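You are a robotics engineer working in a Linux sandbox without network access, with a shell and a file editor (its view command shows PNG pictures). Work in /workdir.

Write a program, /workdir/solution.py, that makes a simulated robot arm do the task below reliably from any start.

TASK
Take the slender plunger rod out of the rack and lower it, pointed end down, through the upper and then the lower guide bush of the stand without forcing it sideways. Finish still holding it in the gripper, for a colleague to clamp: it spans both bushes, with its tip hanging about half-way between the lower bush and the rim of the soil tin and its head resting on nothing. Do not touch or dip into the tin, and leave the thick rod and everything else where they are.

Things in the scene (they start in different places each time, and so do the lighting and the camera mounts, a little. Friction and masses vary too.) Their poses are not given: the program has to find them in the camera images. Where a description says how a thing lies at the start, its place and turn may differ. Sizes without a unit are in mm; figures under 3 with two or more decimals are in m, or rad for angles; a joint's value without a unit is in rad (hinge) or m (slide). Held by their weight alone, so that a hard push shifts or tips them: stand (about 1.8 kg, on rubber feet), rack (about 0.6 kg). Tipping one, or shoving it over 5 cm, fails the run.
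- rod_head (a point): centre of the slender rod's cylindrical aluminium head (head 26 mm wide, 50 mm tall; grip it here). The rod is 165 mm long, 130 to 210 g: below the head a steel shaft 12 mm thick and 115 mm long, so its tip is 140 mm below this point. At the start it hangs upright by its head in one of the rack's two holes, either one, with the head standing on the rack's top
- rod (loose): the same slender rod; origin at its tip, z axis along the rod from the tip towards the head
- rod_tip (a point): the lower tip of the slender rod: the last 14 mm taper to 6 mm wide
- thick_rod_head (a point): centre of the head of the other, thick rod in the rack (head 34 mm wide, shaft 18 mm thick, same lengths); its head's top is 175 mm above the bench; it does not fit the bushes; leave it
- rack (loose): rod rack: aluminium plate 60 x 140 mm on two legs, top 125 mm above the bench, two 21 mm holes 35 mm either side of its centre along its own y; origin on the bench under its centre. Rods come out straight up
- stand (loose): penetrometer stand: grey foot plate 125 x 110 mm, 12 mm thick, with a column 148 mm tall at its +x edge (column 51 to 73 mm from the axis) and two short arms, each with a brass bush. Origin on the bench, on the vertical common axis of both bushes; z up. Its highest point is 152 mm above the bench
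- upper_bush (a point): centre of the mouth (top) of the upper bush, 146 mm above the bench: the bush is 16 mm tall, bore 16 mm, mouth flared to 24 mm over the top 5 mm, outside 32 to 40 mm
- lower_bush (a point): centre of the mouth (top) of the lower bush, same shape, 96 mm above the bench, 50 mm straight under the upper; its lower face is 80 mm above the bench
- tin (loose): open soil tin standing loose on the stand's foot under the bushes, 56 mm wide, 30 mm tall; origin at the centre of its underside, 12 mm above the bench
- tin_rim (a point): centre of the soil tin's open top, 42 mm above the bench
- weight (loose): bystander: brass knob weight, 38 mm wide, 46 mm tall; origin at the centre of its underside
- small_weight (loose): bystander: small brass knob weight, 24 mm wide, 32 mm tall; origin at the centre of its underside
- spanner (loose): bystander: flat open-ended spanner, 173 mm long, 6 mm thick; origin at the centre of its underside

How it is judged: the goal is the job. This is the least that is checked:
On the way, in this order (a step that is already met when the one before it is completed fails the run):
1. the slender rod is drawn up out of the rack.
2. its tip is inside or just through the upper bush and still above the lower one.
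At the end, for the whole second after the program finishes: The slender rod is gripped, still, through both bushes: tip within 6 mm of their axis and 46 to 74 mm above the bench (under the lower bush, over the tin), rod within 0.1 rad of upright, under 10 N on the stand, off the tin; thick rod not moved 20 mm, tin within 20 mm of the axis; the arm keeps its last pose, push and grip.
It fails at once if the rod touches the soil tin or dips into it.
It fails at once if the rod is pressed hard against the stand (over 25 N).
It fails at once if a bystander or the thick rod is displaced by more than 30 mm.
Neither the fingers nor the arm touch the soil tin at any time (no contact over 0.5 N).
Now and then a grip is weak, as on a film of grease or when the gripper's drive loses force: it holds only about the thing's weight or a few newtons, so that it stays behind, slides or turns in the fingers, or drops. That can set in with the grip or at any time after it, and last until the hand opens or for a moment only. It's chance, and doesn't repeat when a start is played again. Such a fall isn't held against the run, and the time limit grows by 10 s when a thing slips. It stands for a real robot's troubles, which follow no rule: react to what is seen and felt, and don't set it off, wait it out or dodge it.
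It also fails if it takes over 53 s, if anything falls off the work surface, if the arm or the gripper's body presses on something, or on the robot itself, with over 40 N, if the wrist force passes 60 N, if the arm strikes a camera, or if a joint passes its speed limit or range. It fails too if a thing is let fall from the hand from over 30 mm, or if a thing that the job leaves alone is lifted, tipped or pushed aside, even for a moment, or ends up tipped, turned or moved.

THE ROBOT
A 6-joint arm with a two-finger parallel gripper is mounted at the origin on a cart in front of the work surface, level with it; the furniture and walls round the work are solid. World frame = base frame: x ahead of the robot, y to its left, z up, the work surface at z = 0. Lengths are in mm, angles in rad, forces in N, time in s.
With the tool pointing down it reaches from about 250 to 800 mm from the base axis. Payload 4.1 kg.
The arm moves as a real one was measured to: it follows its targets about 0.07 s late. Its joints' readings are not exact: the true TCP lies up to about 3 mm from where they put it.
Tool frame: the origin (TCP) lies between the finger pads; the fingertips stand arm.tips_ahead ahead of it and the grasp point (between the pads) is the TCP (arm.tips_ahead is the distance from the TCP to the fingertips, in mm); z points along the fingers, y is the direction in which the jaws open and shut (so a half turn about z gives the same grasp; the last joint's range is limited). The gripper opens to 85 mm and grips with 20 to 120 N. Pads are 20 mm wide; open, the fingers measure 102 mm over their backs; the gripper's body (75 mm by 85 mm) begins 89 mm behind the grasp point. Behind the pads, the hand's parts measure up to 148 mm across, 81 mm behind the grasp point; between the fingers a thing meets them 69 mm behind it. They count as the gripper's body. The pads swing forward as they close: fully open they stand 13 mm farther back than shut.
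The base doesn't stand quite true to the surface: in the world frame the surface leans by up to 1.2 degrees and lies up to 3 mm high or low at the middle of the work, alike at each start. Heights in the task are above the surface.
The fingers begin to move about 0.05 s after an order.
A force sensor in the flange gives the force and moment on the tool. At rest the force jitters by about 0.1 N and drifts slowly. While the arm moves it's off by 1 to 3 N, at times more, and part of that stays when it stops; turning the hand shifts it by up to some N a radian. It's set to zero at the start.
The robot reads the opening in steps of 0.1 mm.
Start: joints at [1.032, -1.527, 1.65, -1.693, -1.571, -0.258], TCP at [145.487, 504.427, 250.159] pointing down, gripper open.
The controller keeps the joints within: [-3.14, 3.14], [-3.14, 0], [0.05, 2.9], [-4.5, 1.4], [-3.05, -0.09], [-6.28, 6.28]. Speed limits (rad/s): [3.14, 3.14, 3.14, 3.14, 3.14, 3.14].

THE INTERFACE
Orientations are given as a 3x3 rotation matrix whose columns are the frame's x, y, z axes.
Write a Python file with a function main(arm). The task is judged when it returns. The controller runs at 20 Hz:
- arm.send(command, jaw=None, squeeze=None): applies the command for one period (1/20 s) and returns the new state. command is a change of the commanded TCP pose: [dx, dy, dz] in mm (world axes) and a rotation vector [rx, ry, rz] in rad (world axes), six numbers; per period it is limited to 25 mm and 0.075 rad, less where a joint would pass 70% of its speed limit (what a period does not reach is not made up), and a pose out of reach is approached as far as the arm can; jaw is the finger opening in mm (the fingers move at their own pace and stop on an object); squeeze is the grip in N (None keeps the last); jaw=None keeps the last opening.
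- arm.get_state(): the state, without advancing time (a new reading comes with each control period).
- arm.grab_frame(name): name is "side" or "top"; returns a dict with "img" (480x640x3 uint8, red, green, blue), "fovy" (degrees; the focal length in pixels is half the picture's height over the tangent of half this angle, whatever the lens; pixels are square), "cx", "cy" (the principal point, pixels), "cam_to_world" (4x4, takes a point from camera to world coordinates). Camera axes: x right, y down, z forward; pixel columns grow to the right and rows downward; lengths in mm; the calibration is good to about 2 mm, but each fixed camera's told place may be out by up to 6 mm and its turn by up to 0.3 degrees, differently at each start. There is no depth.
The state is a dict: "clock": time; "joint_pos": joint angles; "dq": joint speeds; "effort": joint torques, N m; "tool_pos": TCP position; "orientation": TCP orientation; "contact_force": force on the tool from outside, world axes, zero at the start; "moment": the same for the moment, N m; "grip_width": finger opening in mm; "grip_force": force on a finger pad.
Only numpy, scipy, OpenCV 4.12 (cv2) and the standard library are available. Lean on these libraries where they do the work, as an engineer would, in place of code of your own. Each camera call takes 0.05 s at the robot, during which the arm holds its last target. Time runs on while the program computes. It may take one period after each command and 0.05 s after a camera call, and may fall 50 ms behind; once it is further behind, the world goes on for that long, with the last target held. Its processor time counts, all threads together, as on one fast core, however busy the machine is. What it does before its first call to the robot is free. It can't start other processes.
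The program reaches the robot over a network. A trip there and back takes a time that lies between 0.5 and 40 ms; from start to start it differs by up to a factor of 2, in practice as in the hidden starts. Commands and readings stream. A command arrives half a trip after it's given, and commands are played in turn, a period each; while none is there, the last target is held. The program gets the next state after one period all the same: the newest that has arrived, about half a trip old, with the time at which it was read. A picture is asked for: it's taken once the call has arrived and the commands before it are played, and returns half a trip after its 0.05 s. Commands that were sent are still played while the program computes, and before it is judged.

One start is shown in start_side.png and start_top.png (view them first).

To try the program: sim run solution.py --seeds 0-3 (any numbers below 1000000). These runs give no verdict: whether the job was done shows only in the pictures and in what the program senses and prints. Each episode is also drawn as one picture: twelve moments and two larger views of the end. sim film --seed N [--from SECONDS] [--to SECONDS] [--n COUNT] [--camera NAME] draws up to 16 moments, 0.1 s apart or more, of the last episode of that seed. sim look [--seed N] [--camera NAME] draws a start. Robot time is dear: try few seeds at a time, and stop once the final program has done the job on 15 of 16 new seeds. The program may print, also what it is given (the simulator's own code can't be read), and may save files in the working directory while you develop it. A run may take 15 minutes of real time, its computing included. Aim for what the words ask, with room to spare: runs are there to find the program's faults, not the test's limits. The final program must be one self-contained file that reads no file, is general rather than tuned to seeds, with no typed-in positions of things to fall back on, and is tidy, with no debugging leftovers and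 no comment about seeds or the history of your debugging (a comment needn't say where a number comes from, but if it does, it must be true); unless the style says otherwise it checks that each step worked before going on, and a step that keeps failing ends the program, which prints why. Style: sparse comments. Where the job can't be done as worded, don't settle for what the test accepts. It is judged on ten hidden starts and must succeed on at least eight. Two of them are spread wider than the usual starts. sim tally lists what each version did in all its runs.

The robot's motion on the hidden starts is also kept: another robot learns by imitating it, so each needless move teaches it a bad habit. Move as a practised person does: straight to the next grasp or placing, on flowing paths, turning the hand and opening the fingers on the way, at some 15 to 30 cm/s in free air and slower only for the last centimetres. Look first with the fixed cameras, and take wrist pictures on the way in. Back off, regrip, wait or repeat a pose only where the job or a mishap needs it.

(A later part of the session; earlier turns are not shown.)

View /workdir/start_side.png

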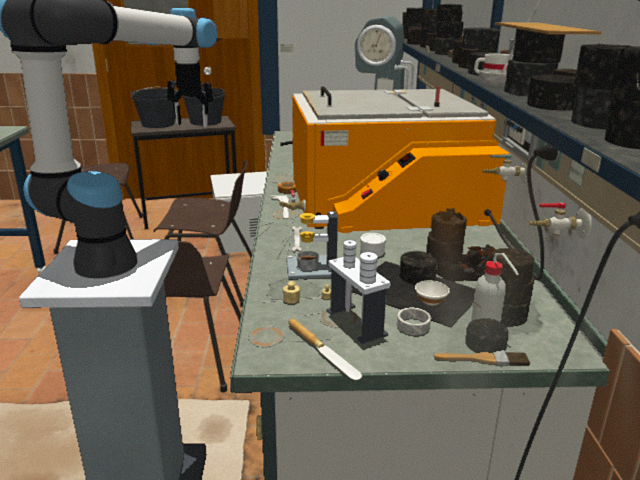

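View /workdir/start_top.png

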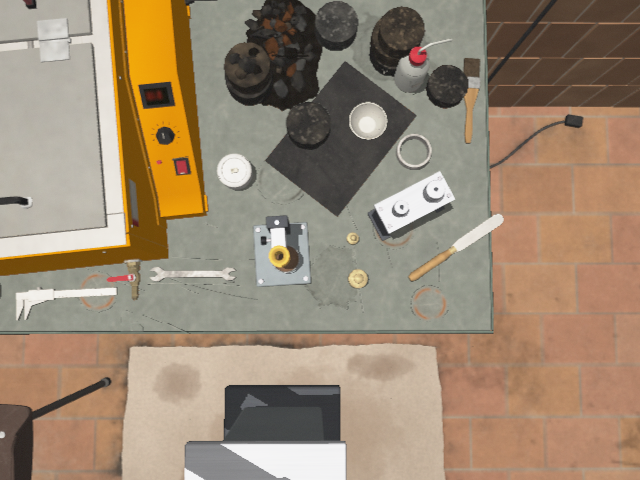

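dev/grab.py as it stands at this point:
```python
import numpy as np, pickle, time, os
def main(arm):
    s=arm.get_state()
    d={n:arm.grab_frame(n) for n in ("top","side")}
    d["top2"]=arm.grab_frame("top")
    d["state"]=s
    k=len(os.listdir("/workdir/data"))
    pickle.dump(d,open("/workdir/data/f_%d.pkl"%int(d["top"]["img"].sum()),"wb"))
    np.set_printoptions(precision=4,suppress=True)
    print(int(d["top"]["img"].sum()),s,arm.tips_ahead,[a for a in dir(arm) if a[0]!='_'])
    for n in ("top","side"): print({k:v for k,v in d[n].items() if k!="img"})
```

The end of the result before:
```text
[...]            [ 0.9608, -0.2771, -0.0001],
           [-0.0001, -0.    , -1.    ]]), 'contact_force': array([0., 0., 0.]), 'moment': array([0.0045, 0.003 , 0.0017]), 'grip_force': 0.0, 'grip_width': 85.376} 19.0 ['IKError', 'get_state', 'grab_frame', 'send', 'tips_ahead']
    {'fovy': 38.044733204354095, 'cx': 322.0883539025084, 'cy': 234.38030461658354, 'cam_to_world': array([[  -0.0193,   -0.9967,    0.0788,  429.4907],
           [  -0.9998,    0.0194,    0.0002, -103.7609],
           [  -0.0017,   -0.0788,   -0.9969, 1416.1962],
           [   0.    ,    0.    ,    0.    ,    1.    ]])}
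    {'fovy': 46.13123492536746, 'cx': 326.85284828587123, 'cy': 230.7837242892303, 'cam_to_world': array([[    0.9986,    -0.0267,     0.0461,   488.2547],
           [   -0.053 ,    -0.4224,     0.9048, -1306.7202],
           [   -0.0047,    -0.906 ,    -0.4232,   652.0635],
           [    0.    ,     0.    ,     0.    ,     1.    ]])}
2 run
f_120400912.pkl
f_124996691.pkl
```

```bash
cd /workdir; sim run dev/grab.py --seeds 2-19 | grep -E "^seed|^    [0-9]+ " | cut -c1-30 > dev/map.txt; cat dev/map.txt | paste - -; sim tally
cat > dev/ren.py <<'E'
import re,os
L=open('dev/map.txt').read().split('\n')
m={0:124996691,1:120400912}
for a,b in zip(L[0::2],L[1::2]): m[int(a.split()[1][:-1])]=int(b.split()[0])
for k,v in m.items(): os.rename(f'data/f_{v}.pkl',f'data/s{k}.pkl')
E
python3 dev/ren.py
python3 - <<'E'
import pickle,cv2,numpy as np
T=[pickle.load(open(f'data/s{k}.pkl','rb'))['top']['img'][100:360,130:510,::-1] for k in range(20)]
cv2.imwrite('pics/tops.png',np.vstack([np.hstack(T[i:i+4]) for i in range(0,20,4)]))
T=[pickle.load(open(f'data/s{k}.pkl','rb'))['side']['img'][150:390,200:480,::-1] for k in range(20)]
cv2.imwrite('pics/sides.png',np.vstack([np.hstack(T[i:i+5]) for i in range(0,20,5)]))
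E
```

View /workdir/pics/tops.png

View /workdir/pics/sides.png

```text
seed 2: ran (1.49 s)	    125460120 {'clock': 0.0, '
seed 3: ran (1.47 s)	    122371084 {'clock': 0.0, '
seed 4: ran (1.47 s)	    126577541 {'clock': 0.0, '
seed 5: ran (1.49 s)	    121790541 {'clock': 0.0, '
seed 6: ran (1.48 s)	    111527166 {'clock': 0.0, '
seed 7: ran (1.48 s)	    110570090 {'clock': 0.0, '
seed 8: ran (1.48 s)	    126583021 {'clock': 0.0, '
seed 9: ran (1.47 s)	    124048933 {'clock': 0.0, '
seed 10: ran (1.47 s)	    130856983 {'clock': 0.0, '
seed 11: ran (1.47 s)	    122812350 {'clock': 0.0, '
seed 12: ran (1.47 s)	    125179702 {'clock': 0.0, '
seed 13: ran (1.49 s)	    123648093 {'clock': 0.0, '
seed 14: ran (1.47 s)	    128614161 {'clock': 0.0, '
seed 15: ran (1.48 s)	    126482887 {'clock': 0.0, '
seed 16: ran (1.48 s)	    124644296 {'clock': 0.0, '
seed 17: ran (1.48 s)	    111605798 {'clock': 0.0, '
seed 18: ran (1.47 s)	    118238658 {'clock': 0.0, '
seed 19: ran (1.48 s)	    120514897 {'clock': 0.0, '
version 1, dev/grab.py: 20 runs, on seeds 0-19; peak wrist force 0 N, highest fall 0 mm, largest shift of a thing to be left alone 0 mm
The program as it stands hasn't run.
```

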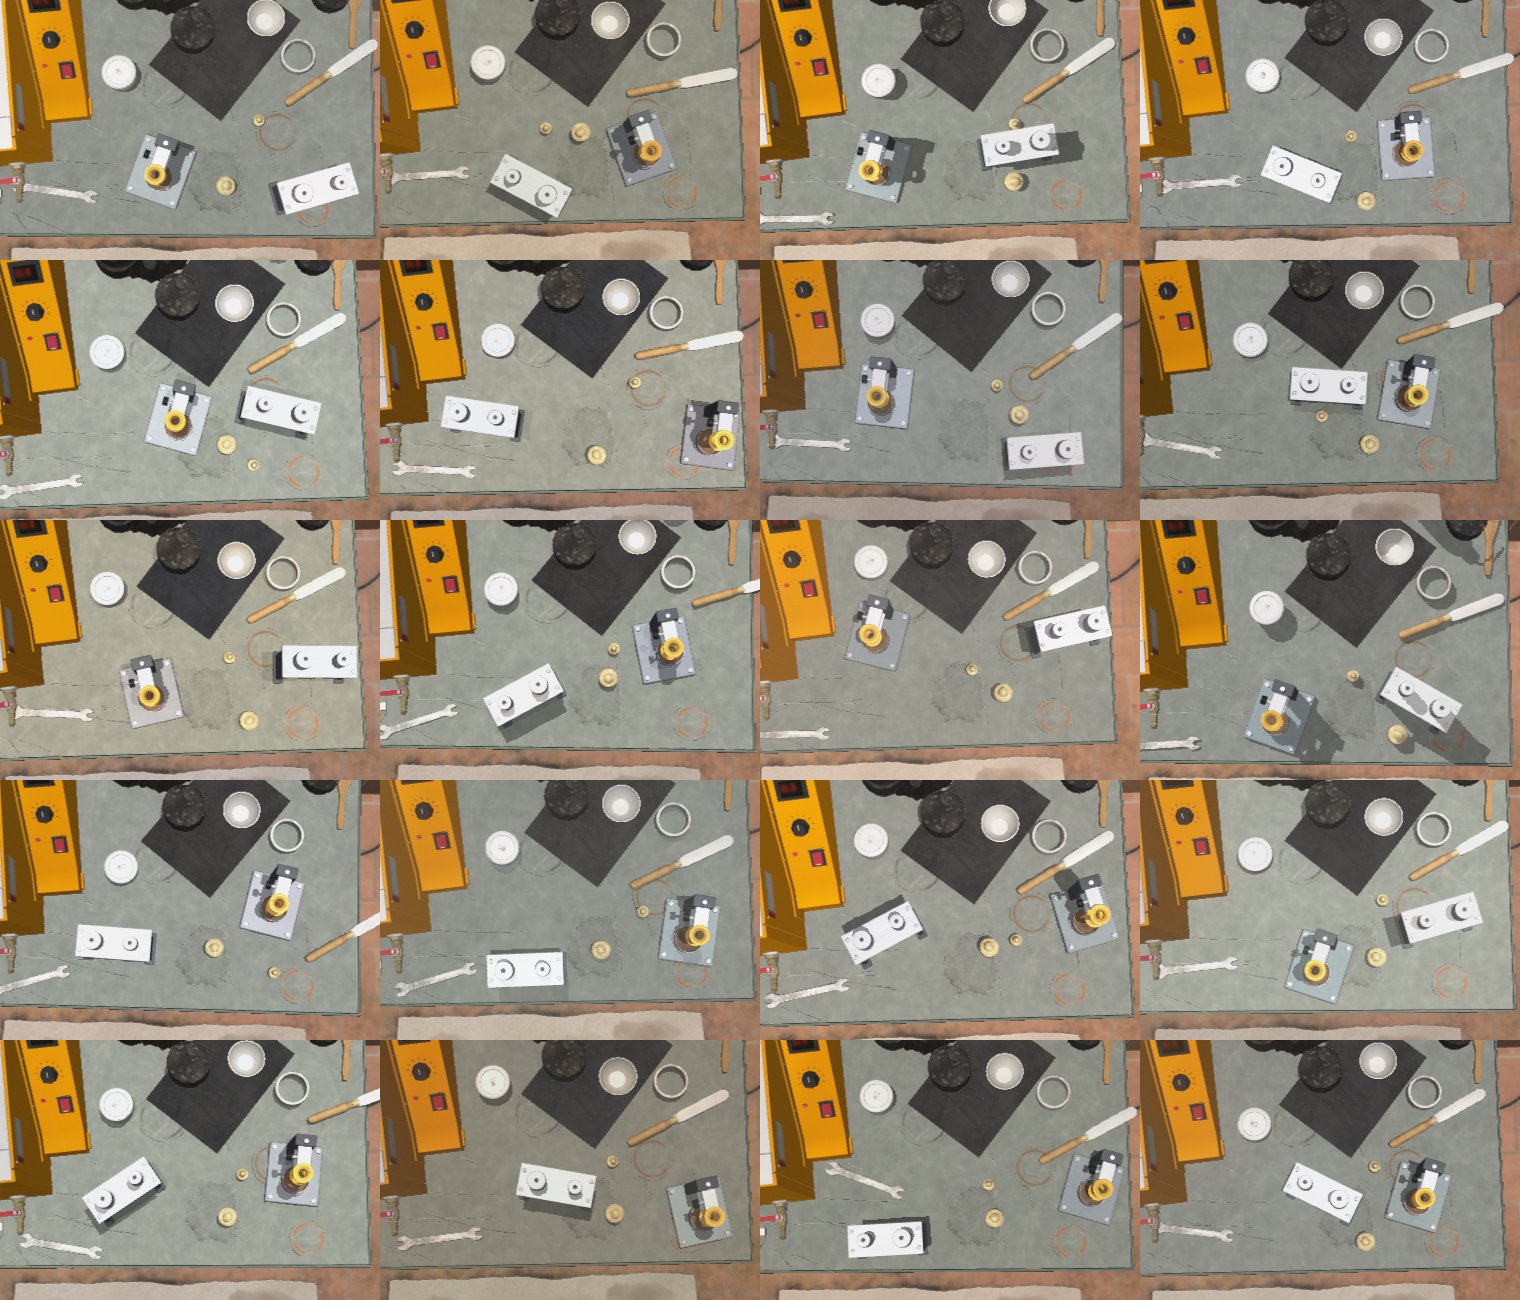

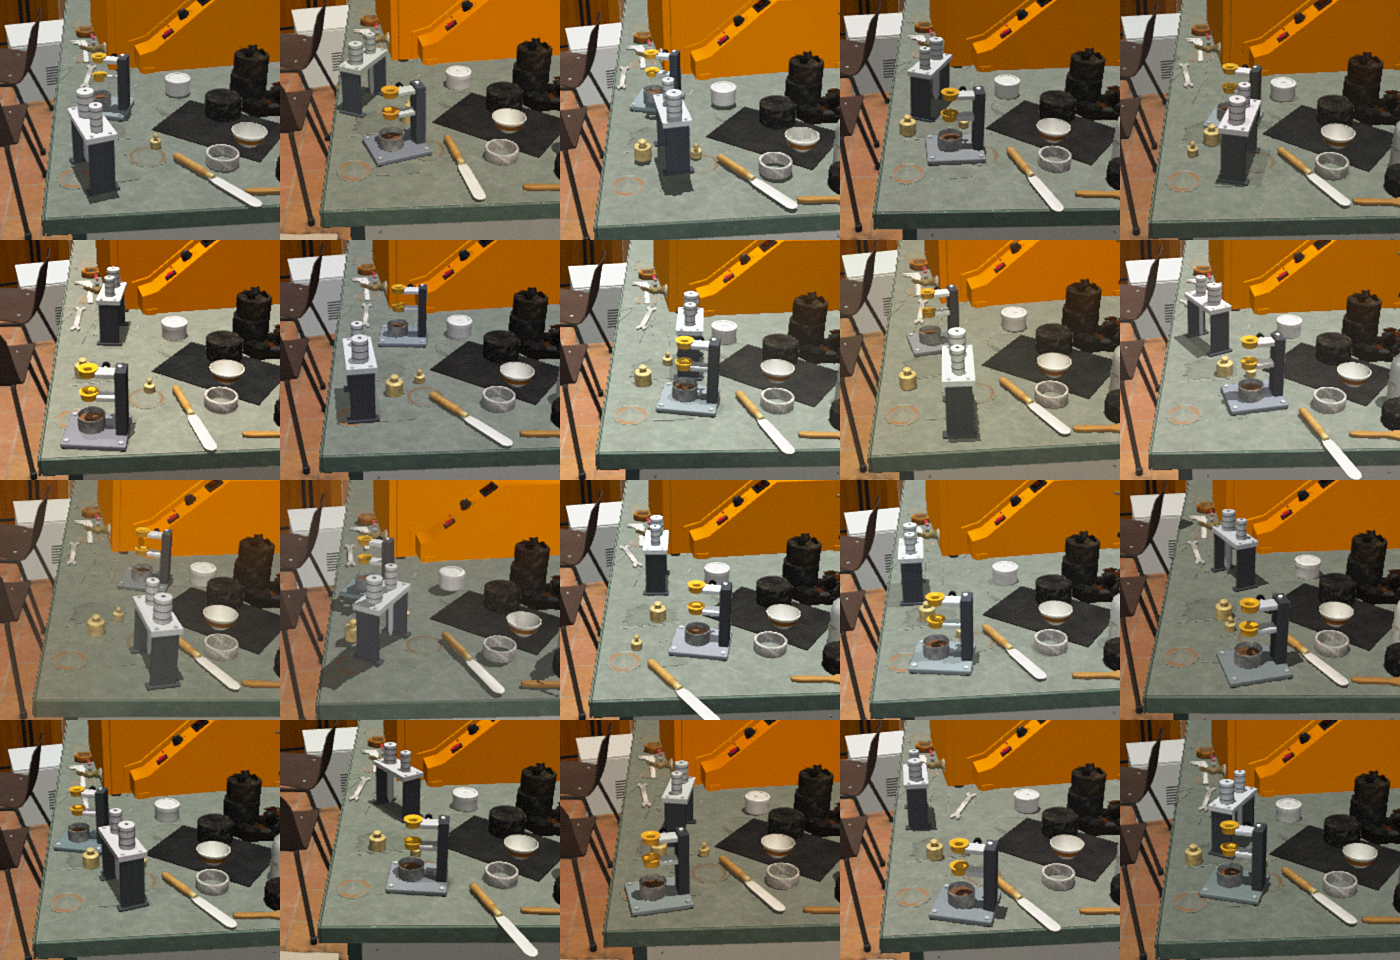

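```bash
cd /workdir; python3 - <<'E'
import pickle,cv2,numpy as np
P={0:((315,188),(158,173)),1:((150,186),(270,150)),2:((260,145),(113,171)),6:((285,190),(118,136)),8:((318,141),(150,175)),11:((280,178),(131,200)),14:((122,152),(340,135)),17:((176,145),(333,176))}
R=[];S=[]
for k,(r,s) in P.items():
    im=pickle.load(open(f'data/s{k}.pkl','rb'))['top']['img'][100:,130:,::-1]
    R.append(cv2.resize(im[r[1]-35:r[1]+35,r[0]-48:r[0]+48],None,fx=4,fy=4,interpolation=cv2.INTER_CUBIC))
    S.append(cv2.resize(im[s[1]-42:s[1]+22,s[0]-32:s[0]+32],None,fx=6,fy=6,interpolation=cv2.INTER_CUBIC))
cv2.imwrite('pics/z.png',np.vstack([np.hstack(R[:4]),np.hstack(R[4:]),np.hstack(S[:4]),np.hstack(S[4:])]))
E
```

View /workdir/pics/z.png

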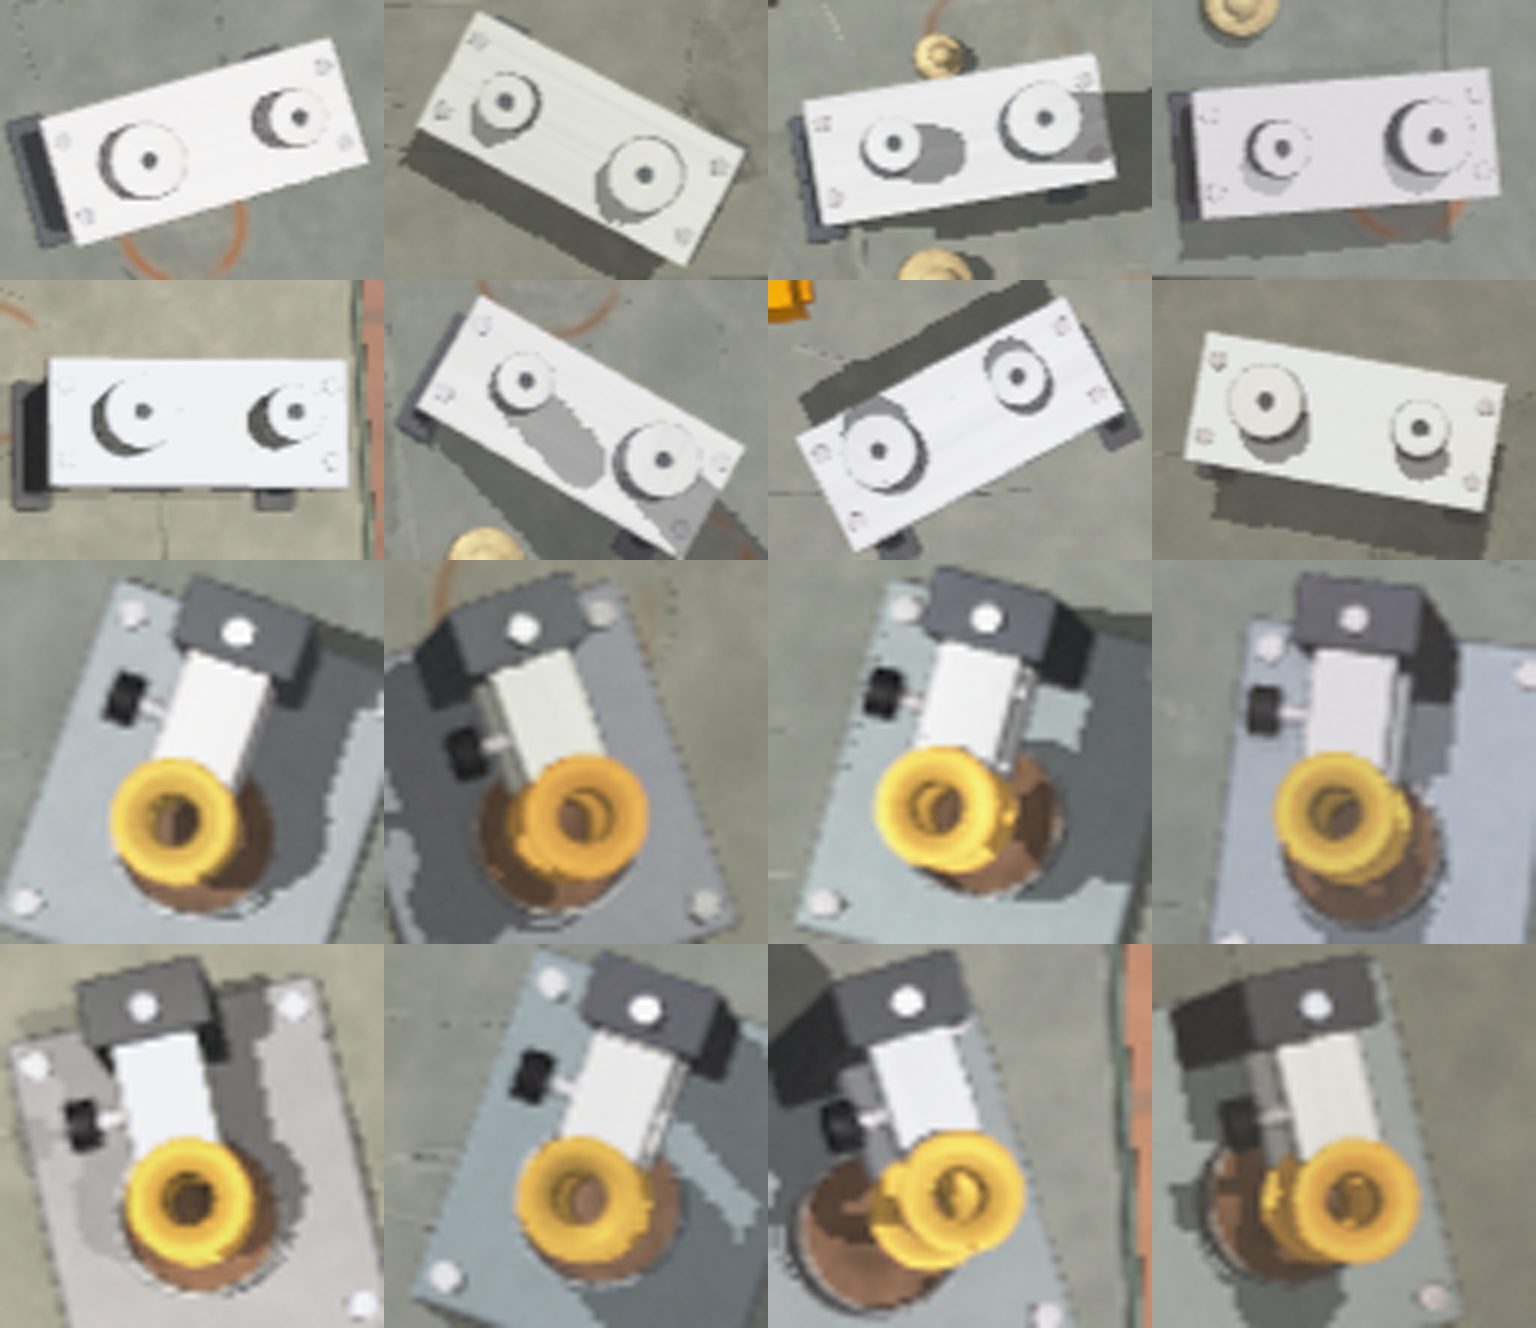

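```bash
cd /workdir; cat > dev/lib.py <<'E'
import pickle,cv2,numpy as np
np.set_printoptions(precision=2,suppress=True,linewidth=170)
def load(k): return pickle.load(open(f'/workdir/data/s{k}.pkl','rb'))
def proj(fr,P):
    T=fr['cam_to_world'];f=240/np.tan(np.radians(fr['fovy'])/2)
    q=(np.asarray(P,float)-T[:3,3])@T[:3,:3]
    return q[...,:2]/q[...,2:]*f+[fr['cx'],fr['cy']]
def ray(fr,uv):
    T=fr['cam_to_world'];f=240/np.tan(np.radians(fr['fovy'])/2)
    return T[:3,3],T[:3,:3]@[(uv[0]-fr['cx'])/f,(uv[1]-fr['cy'])/f,1]
def back(fr,uv,z):
    o,d=ray(fr,uv);return o+d*(z-o[2])/d[2]
E
python3 - <<'E'
import sys;sys.path.insert(0,'dev')
from lib import *
d=load(0)
print(np.std(d['top']['img'].astype(float)-d['top2']['img'])/1.41)
for uv in [(220,217),(175,225),(130,260),(506,335),(130,335)]: print(uv,back(d['top'],uv,0),back(d['top'],uv,150),back(d['top'],uv,300))
a=cv2.resize(d['top']['img'][230:310,250:330,::-1],None,fx=9,fy=9,interpolation=0)
d=load(5)
b=cv2.resize(d['side']['img'][260:340,265:345,::-1],None,fx=9,fy=9,interpolation=0)
c=cv2.resize(d['side']['img'][0:160,110:270,::-1],None,fx=4.5,fy=4.5,interpolation=cv2.INTER_CUBIC)
e=cv2.resize(d['top']['img'][:,80:560,::-1],None,fx=1.5,fy=1.5)
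cv2.imwrite('pics/z.png',np.vstack([np.hstack([a,b]),np.hstack([c,e])]))
E
```

View /workdir/pics/z.png

```text
0.921289819002415
(220, 217) [612.79 124.7    0.  ] [593.46 101.7  150.  ] [574.13  78.71 300.  ]
(175, 225) [596.01 217.04   0.  ] [578.45 184.29 150.  ] [560.89 151.55 300.  ]
(130, 260) [523.69 307.48   0.  ] [513.77 265.19 150.  ] [503.84 222.9  300.  ]
(506, 335) [ 373.83 -457.44    0.  ] [ 379.73 -418.97  150.  ] [ 385.62 -380.51  300.  ]
(130, 335) [371.64 302.73   0.  ] [377.77 260.94 150.  ] [383.9  219.15 300.  ]
```

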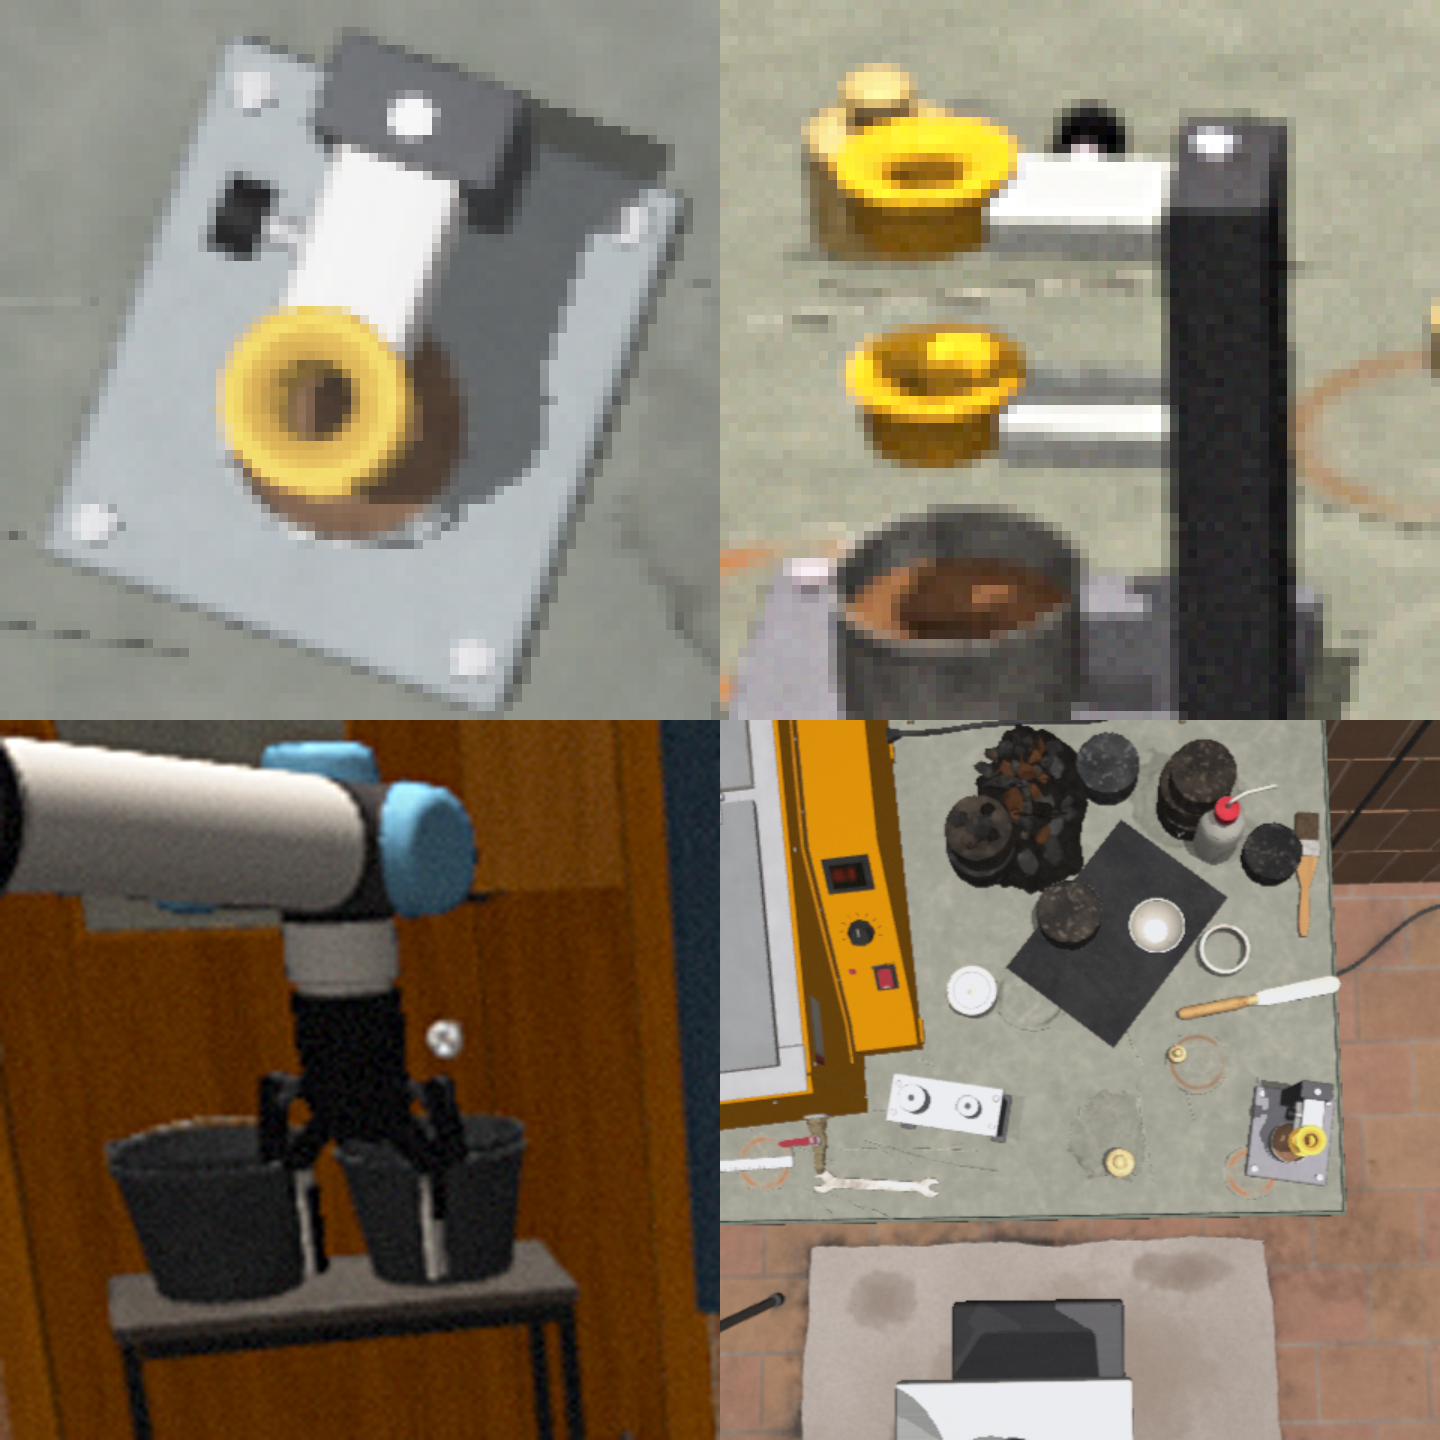

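```bash
cd /workdir; cat > dev/vis.py <<'E'
import itertools
import cv2
import numpy as np
from scipy import ndimage
from scipy.optimize import least_squares

HEAD_TOP, BUSH_TOP = 175.0, 146.0

class Failure(Exception):
    pass

class View:
    def __init__(self, frame):
        self.img = frame["img"].astype(np.float32)
        pose = np.asarray(frame["cam_to_world"], float)
        self.rot, self.eye = pose[:3, :3], pose[:3, 3]
        self.focal = self.img.shape[0] / 2 / np.tan(np.radians(frame["fovy"]) / 2)
        self.centre = np.array([frame["cx"], frame["cy"]])

    def pixel(self, points):
        local = (np.asarray(points, float) - self.eye) @ self.rot
        return local[..., :2] / local[..., 2:] * self.focal + self.centre

    def at_height(self, pixel, z):
        ray = self.rot @ np.append((np.asarray(pixel) - self.centre) / self.focal, 1)
        return self.eye + ray * (z - self.eye[2]) / ray[2]

    def sample(self, points, img=None):
        uv = self.pixel(points).astype(np.float32)
        return cv2.remap(self.img if img is None else img, uv[..., 0], uv[..., 1], cv2.INTER_LINEAR, borderMode=cv2.BORDER_REPLICATE)

def rings(centre, radii, count=48):
    a = np.linspace(0, 2 * np.pi, count, endpoint=False)
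    spokes = np.stack([np.cos(a), np.sin(a), 0 * a], -1)
    return centre + spokes[:, None] * np.asarray(radii, float)[None, :, None]

def ring_mask(inner, outer):
    n = int(np.ceil(outer))
    r = np.hypot(*np.mgrid[-n:n + 1, -n:n + 1])
    return ((r >= inner) & (r <= outer)).astype(np.uint8)

def peaks(score, floor, size, count):
    rows, cols = np.nonzero((score == cv2.dilate(score, np.ones((size, size)))) & (score > floor))
    order = np.argsort(-score[rows, cols])[:count]
    return np.stack([cols, rows], -1)[order]

def find_rods(top):
    grey = top.img.min(2)
    px = top.focal / (top.eye[2] - HEAD_TOP)
    around = cv2.erode(grey, ring_mask(6.5 * px, 9 * px))
    contrast = (around - cv2.blur(grey, (2, 2))) 
    dots = []
    for uv in peaks(contrast, 25, 7, 30):
        p = top.at_height(uv, HEAD_TOP)
        for _ in range(3):
            patch = rings(p, np.arange(0.5, 7, 1.0))
            level = np.median(top.sample(rings(p, [8, 9]), grey))
            w = np.clip(level * 0.92 - top.sample(patch, grey), 0, None) * np.arange(0.5, 7, 1.0)
            p = (patch * w[..., None]).sum((0, 1)) / max(w.sum(), 1e-6) if w.sum() > 0 else p
        dots.append((p, level, contrast[uv[1], uv[0]]))
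    best = None
    for (a, la, ca), (b, lb, cb) in itertools.combinations(dots, 2):
        if abs(np.linalg.norm(a - b) - 70) > 10:
            continue
        along = (b - a) / np.linalg.norm(b - a)
        across = np.cross([0, 0, 1], along)
        s, t = np.mgrid[-62:63:4, -24:25:4]
        plate = (a + b) / 2 - [0, 0, 50] + s[..., None] * along + t[..., None] * across
        bright = np.mean(top.sample(plate, grey) > 0.8 * min(la, lb))
        score = bright * min(ca, cb)
        if best is None or score > best[0]:
            best = score, a, b, bright, la, lb
    _, a, b, br, la, lb = best
    def edge(p, level):
        prof = top.sample(rings(p, np.arange(10, 19.6, .5)), grey) / level
        return prof
    pa, pb = edge(a, la), edge(b, lb)
    da, db = [np.mean(np.clip(1 - q[:, 6:10], 0, 1)) for q in (pa, pb)]
    if db > da: a, b, da, db = b, a, db, da
    return a, b, (len(dots), best[0], br, da, db)

def brassiness(img):
    r, g, b = img[..., 0], img[..., 1], img[..., 2]
    return np.clip(g - b, 0, None) / (r + 20) 

def fit_rim(view, p, radius, gap=3.5):
    for _ in range(3):
        radii = radius + np.linspace(-gap, gap, 15)
        pts = rings(p, radii, 72)
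        col = view.sample(pts)
        step = col[:, :2].mean(1) - col[:, -2:].mean(1)
        size = np.linalg.norm(step, axis=1)
        share = np.einsum("arc,ac->ar", col - col[:, -2:].mean(1)[:, None], step) / (size[:, None] ** 2 + 1)
        r = radii[0] + np.trapezoid(np.clip(share, 0, 1), radii, axis=1)
        spokes = rings(np.zeros(3), [1], 72)[:, 0, :2]
        w = np.clip(size / 80, 0, 1) * (brassiness(col[:, -2:].mean(1)) < 0.3)
        fit = least_squares(lambda x: np.append(w * (spokes @ x[:2] + x[2] - r), 2*(x[2] - radius)), [0, 0, radius], loss="cauchy", f_scale=0.4)
        p = p + [*fit.x[:2], 0]
    return p, fit.x[2], np.std(fit.fun), w.sum()

def find_bush(top):
    px = top.focal / (top.eye[2] - BUSH_TOP)
    brass = brassiness(top.img) * (top.img[..., 1] > 100)
    def mean(inner, outer):
        k = ring_mask(inner * px, outer * px).astype(np.float32)
        return cv2.filter2D(brass, -1, k / k.sum())
    score = mean(13, 19) - mean(22, 27)
    grey = top.img.mean(2)
    out = []
    for uv in peaks(score, 0.12, 15, 8):
        p = top.at_height(uv, BUSH_TOP)
        bolt = top.sample(rings(p + [0, 0, 6], [60, 62, 64], 180), grey).max(1)
        cs = rings(p + [0, 0, 3], [62], 180)[:, 0]
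        a = np.linspace(0, 2*np.pi, 180, endpoint=False)
        tang = np.stack([-np.sin(a), np.cos(a), 0*a], -1)
        flank = top.sample(cs[:, None] + tang[:, None] * np.array([-12, -9, 9, 12])[None, :, None], grey).max(1)
        arm = top.sample(rings(p - [0, 0, 6], [26, 32, 38, 44], 180), grey).min(1)
        col = (np.minimum(bolt, arm) - flank).max()
        out.append((score[uv[1], uv[0]], col, p))
    out.sort(key=lambda o: -o[0] * max(o[1], 5))
    return fit_rim(top, out[0][2], 20), [(round(float(a), 2), int(b)) for a, b, _ in out[:4]]
E
cat > dev/t1.py <<'E'
import sys,time;sys.path.insert(0,'dev')
from lib import *
from vis import *
T=[]
for k in range(20):
    d=load(k);v=View(d['top']);t=time.time()
    a,b,i=find_rods(v);(p,r,s,w),o=find_bush(v)
    print(k,a[:2],b[:2],round(np.linalg.norm(a-b),1),np.array(i),p[:2],np.array([r,s,w]),o[:3],round(time.time()-t,2))
    row=[]
    for c,R in((a,13),(p,20)):
        g=np.mgrid[30:-30:-.33,30:-30:-.33];im=v.sample(c+np.stack([g[0],g[1],0*g[0]],-1))[...,::-1].astype(np.uint8).copy()
        cv2.circle(im,(91,91),int(R*3.03),(255,0,0));row.append(im)
    T.append(np.hstack(row))
cv2.imwrite('pics/z.png',np.vstack([np.hstack(T[i:i+4]) for i in range(0,20,4)]))
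E
python3 dev/t1.py
```

View /workdir/pics/z.png

```text
0 [ 474.43 -353.29] [ 455.09 -286.07] 69.9 [  4.   118.77   0.9    0.15   0.01] [489.08 -17.73] [19.39  0.38 72.  ] [(0.37, 126), (0.21, 48), (0.21, 44)] 0.07
1 [455.42   5.09] [421.85 -56.35] 70.0 [ 4.   91.33  0.87  0.28  0.02] [ 498.12 -246.77] [19.29  0.84 72.  ] [(0.33, 111), (0.2, 47), (0.21, 33)] 0.06
2 [ 520.58 -191.75] [ 530.   -261.13] 70.0 [ 5.   97.86  0.79  0.26  0.01] [485.03  58.49] [19.37  0.86 66.  ] [(0.37, 123), (0.21, 64), (0.24, 56)] 0.06
3 [457.75 -72.02] [484.77  -7.02] 70.4 [  4.   116.2    0.94   0.16   0.01] [ 511.68 -249.84] [19.36  0.84 67.  ] [(0.33, 129), (0.21, 51), (0.22, 43)] 0.06
4 [ 543.27 -238.14] [ 524.86 -305.28] 69.6 [  7.   107.5    0.91   0.18   0.  ] [519.23 -74.82] [19.4   0.47 72.  ] [(0.41, 118), (0.21, 58), (0.24, 51)] 0.05
5 [509.4   40.29] [520.91 109.14] 69.8 [  7.   110.95   0.9    0.23   0.01] [ 460.92 -382.1 ] [19.02  0.54 53.  ] [(0.37, 125), (0.21, 60), (0.24, 48)] 0.05
6 [ 436.7  -252.03] [ 443.65 -321.85] 70.2 [ 6.   99.71  0.89  0.21  0.01] [534.8   32.52] [19.66  0.75 71.84] [(0.34, 108), (0.21, 39), (0.19, 35)] 0.05
7 [ 555.11 -149.69] [560.9  -80.09] 69.8 [  4.   114.25   0.92   0.26   0.01] [ 537.57 -277.16] [19.4   0.43 55.  ] [(0.38, 127), (0.2, 53), (0.22, 46)] 0.05
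8 [ 535.53 -384.37] [ 537.73 -314.81] 69.6 [  9.   102.78   0.88   0.19   0.  ] [480.38 -27.44] [19.37  0.48 72.  ] [(0.4, 120), (0.2, 60), (0.23, 49)] 0.05
9 [461.13  39.13] [494.93 -22.14] 70.0 [  5.   107.69   0.84   0.22   0.  ] [ 567.76 -272.52] [19.21  0.52 55.  ] [(0.38, 126), (0.21, 65), (0.19, 58)] 0.05
10 [ 583.65 -317.71] [ 597.25 -386.09] 69.7 [ 3.   95.79  0.79  0.19  0.01] [587.08  35.07] [20.84  1.18 66.58] [(0.33, 118), (0.19, 43), (0.2, 34)] 0.06
11 [ 499.66 -231.51] [ 465.04 -292.27] 69.9 [ 4.   84.41  0.7   0.21  0.01] [440.48  12.04] [19.42  0.62 72.  ] [(0.35, 124), (0.21, 54), (0.23, 39)] 0.05
12 [493.05   8.8 ] [496.69  78.79] 70.1 [  8.   115.06   0.93   0.18   0.  ] [ 575.37 -266.66] [19.8   0.51 59.  ] [(0.37, 121), (0.21, 56), (0.23, 42)] 0.05
13 [439.77 -37.11] [438.34  33.33] 70.5 [  5.   109.1    0.92   0.21   0.01] [ 496.65 -324.07] [18.99  0.68 62.  ] [(0.34, 123), (0.17, 37), (0.18, 28)] 0.05
14 [549.66   6.44] [517.7   69.07] 70.3 [  6.   109.59   0.88   0.28   0.01] [ 556.65 -363.63] [19.78  0.66 53.7 ] [(0.32, 130), (0.21, 58), (0.23, 47)] 0.05
15 [ 533.16 -261.39] [ 551.91 -328.54] 69.7 [ 5.   92.13  0.88  0.2   0.  ] [445.72 -60.32] [19.37  0.45 72.  ] [(0.36, 104), (0.19, 43), (0.17, 46)] 0.05
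16 [532.31   7.44] [493.26  65.7 ] 70.1 [  5.   107.31   0.85   0.24   0.01] [ 539.98 -301.61] [20.65  1.09 66.81] [(0.39, 125), (0.21, 59), (0.23, 49)] 0.06
17 [508.16 -98.53] [521.6  -29.91] 69.9 [  3.   103.85   0.87   0.2    0.02] [ 450.79 -351.37] [18.98  0.4  67.  ] [(0.28, 125), (0.17, 51), (0.17, 47)] 0.05
18 [430.08  76.23] [433.46   6.87] 69.5 [  8.   108.77   0.87   0.24   0.01] [ 522.01 -365.52] [19.12  0.48 54.  ] [(0.3, 126), (0.2, 58), (0.23, 39)] 0.05
19 [539.7  -48.75] [ 507.88 -110.75] 69.7 [  5.   102.08   0.91   0.23   0.01] [ 509.1  -270.41] [19.31  0.72 62.  ] [(0.38, 132), (0.2, 46), (0.17, 43)] 0.05
```

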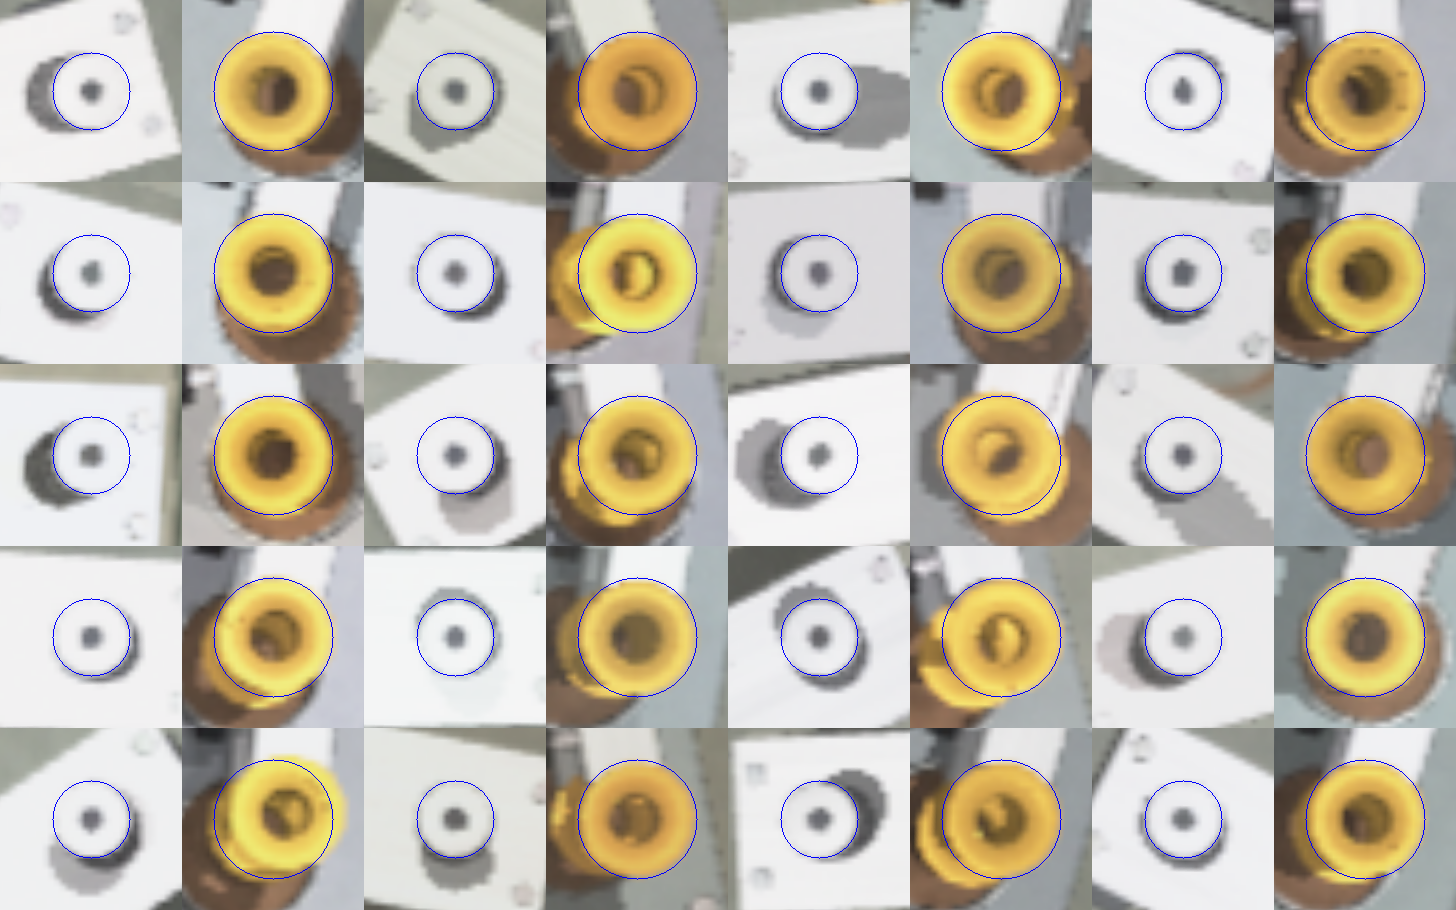

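```bash
cd /workdir; python3 - <<'E'
s=open('dev/vis.py').read()
i=s.index('def fit_rim');j=s.index('def find_bush')
s=s[:i]+'''def fit_rim(view, p):
    spokes = rings(np.zeros(3), [1], 72)[:, 0]
    lower = view.at_height(view.pixel(p - [0, 0, 50]), p[2]) - p
    spokes = spokes[np.linalg.norm(23 * spokes - lower, axis=1) > 21]
    brass = brassiness(view.img)
    shifts = np.pad(np.mgrid[-6:7, -6:7].reshape(2, -1).T, ((0, 0), (0, 1)))
    step = view.sample(p + shifts[:, None] + 17.5 * spokes, brass) - view.sample(p + shifts[:, None] + 21.5 * spokes, brass)
    p = p + shifts[np.argmax(step.mean(1))]
    radii = 19.5 + np.linspace(-3.5, 3.5, 15)
    for _ in range(2):
        col = view.sample(p + spokes[:, None] * radii[:, None])
        outside = col[:, -2:].mean(1)
        step = col[:, :2].mean(1) - outside
        size = np.linalg.norm(step, axis=1)
        share = np.einsum("arc,ac->ar", col - outside[:, None], step) / (size[:, None] ** 2 + 1)
        r = radii[0] + np.trapezoid(np.clip(share, 0, 1), radii, axis=1)
        w = np.clip(size / 80, 0, 1)
        fit = least_squares(lambda x: np.append(w * (spokes[:, :2] @ x[:2] + x[2] - r), 2*(x[2] - 19.5)), [0, 0, 19.5], loss="cauchy", f_scale=0.4)
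        p = p + [*fit.x[:2], 0]
    return p, fit.x[2], np.std(fit.fun), w.sum()

'''+s[j:].replace("out[0][2], 20)","out[0][2])")
open('dev/vis.py','w').write(s)
E
python3 dev/t1.py | cut -c80-
cat dev/vis.py > dev/ex1.py; cat >> dev/ex1.py <<'E'

import pickle
from scipy.spatial.transform import Rotation as Rot
def main(arm):
    log=[];pics=[]
    st=arm.get_state();pos=np.array(st['tool_pos'],float);R=np.array(st['orientation'])
    def shot(tag):
        f={n:arm.grab_frame(n) for n in('top','side')};f['tag']=tag;f['state']=arm.get_state();pics.append(f);return f
    def go(p,T,Rg=None,jaw=None,sq=None,guard=None):
        nonlocal pos,R
        p0=pos.copy();n=int(T*20);rv=np.zeros(3) if Rg is None else Rot.from_matrix(Rg@R.T).as_rotvec();prev=0
        for i in range(1,n+1):
            u=i/n;s=u*u*(3-2*u)
            d=(p-p0)*(s-prev);s_=arm.send(np.r_[d,rv*(s-prev)],jaw,sq);prev=s;pos=pos+d
            log.append((pos.copy(),s_))
            if guard and np.linalg.norm(s_['contact_force']-guard[0])>guard[1]: print('guard',pos);break
        if Rg is not None:R=Rg
    f=shot('start');top=View(f['top'])
    rod,thick,_=find_rods(top);bush=find_bush(top)[0][0]
    print(rod,bush)
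    Rg=np.array([[0,1,0],[1,0,0],[0,0,-1.]])
    go(np.r_[rod[:2],225],3.5,Rg,50);go(pos,.3);shot('hover')
    go(np.r_[rod[:2],156],1.0);go(pos,.2);shot('low')
    go(pos,.8,None,0,60);shot('grip')
    go(np.r_[rod[:2],310],1.3);go(pos,.4);shot('lift')
    go(np.r_[bush[:2],310],2);go(pos,.4);shot('over')
    f0=log[-1][1]['contact_force']
    go(np.r_[bush[:2],207],4,guard=(f0,7));go(pos,.4);shot('end')
    pickle.dump((log,pics),open('/workdir/data/e_%d.pkl'%int(pics[0]['top']['img'].sum()),'wb'))
    print(int(pics[0]['top']['img'].sum()))
E
sim run dev/ex1.py --seeds 0-2
```

View /workdir/pics/z.png

```text
 [489.27 -17.52] [19.18  0.25 51.  ] [(0.37, 126), (0.21, 48), (0.21, 44)] 0.06
 -247.32] [18.91  0.28 47.  ] [(0.33, 111), (0.2, 47), (0.21, 33)] 0.05
.07  58.34] [19.44  0.36 46.  ] [(0.37, 123), (0.21, 64), (0.24, 56)] 0.05
12.13 -250.14] [19.01  0.27 47.  ] [(0.33, 129), (0.21, 51), (0.22, 43)] 0.05
 [519.7  -74.79] [19.1   0.42 51.  ] [(0.41, 118), (0.21, 58), (0.24, 51)] 0.05
60.96 -382.1 ] [18.94  0.28 46.  ] [(0.37, 125), (0.21, 60), (0.24, 48)] 0.05
.26  33.25] [19.09  0.22 46.  ] [(0.34, 108), (0.21, 39), (0.19, 35)] 0.05
 537.7  -277.81] [18.91  0.26 45.  ] [(0.38, 127), (0.2, 53), (0.22, 46)] 0.05
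 [480.66 -27.11] [19.13  0.32 50.  ] [(0.4, 120), (0.2, 60), (0.23, 49)] 0.05
68.02 -272.77] [18.92  0.29 45.  ] [(0.38, 126), (0.21, 65), (0.19, 58)] 0.05
9.27  36.7 ] [18.92  0.26 45.  ] [(0.33, 118), (0.19, 43), (0.2, 34)] 0.05
0.72  12.66] [18.97  0.27 48.  ] [(0.35, 124), (0.21, 54), (0.23, 39)] 0.05
575.9  -267.14] [19.28  0.31 46.  ] [(0.37, 121), (0.21, 56), (0.23, 42)] 0.05
496.67 -324.18] [18.89  0.26 46.  ] [(0.34, 123), (0.17, 37), (0.18, 28)] 0.05
556.78 -364.02] [19.48  0.36 46.  ] [(0.32, 130), (0.21, 58), (0.23, 47)] 0.05
5.97 -59.98] [19.12  0.37 56.  ] [(0.36, 104), (0.19, 43), (0.17, 46)] 0.05
542.12 -305.94] [19.16  0.33 45.  ] [(0.39, 125), (0.21, 59), (0.23, 49)] 0.05
450.89 -351.52] [18.82  0.27 45.  ] [(0.28, 125), (0.17, 51), (0.17, 47)] 0.05
522.08 -365.84] [18.87  0.24 46.  ] [(0.3, 126), (0.2, 58), (0.23, 39)] 0.05
[ 509.3 -270.7] [19.06  0.29 46.  ] [(0.38, 132), (0.2, 46), (0.17, 43)] 0.05
seed 0: ran (14.09 s, 0.05 s of it while the program computed)
  peaks (forces smoothed over 0.04 s; joint_speed as a share of its limit): {'wrist_N': 5.99, 'joint_speed': 0.44}
  printed:
    [ 474.43359164 -353.28676819  175.        ] [489.26933472 -17.51885395 146.        ]
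    guard [489.26933472 -17.51885395 273.744     ]
    124996691
seed 1: ran (16.52 s, 0.05 s of it while the program computed)
  peaks (forces smoothed over 0.04 s; joint_speed as a share of its limit): {'wrist_N': 7.24, 'joint_speed': 0.25}
  printed:
    [455.41985772   5.08839119 175.        ] [ 498.28911233 -247.32461963  146.        ]
    120400912
seed 2: ran (13.79 s, 0.05 s of it while the program computed)
  peaks (forces smoothed over 0.04 s; joint_speed as a share of its limit): {'wrist_N': 19.16, 'joint_speed': 0.33}
  printed:
    [ 520.58444713 -191.74715011  175.        ] [485.06582869  58.33511582 146.        ]
    guard [485.06582869  58.33511582 286.11083984]
    125460120
seed 0 drawn, picture: /workdir/pics/film_23_0.png
seed 1 drawn, picture: /workdir/pics/film_23_1.png
seed 2 drawn, picture: /workdir/pics/film_23_2.png
3 run
```

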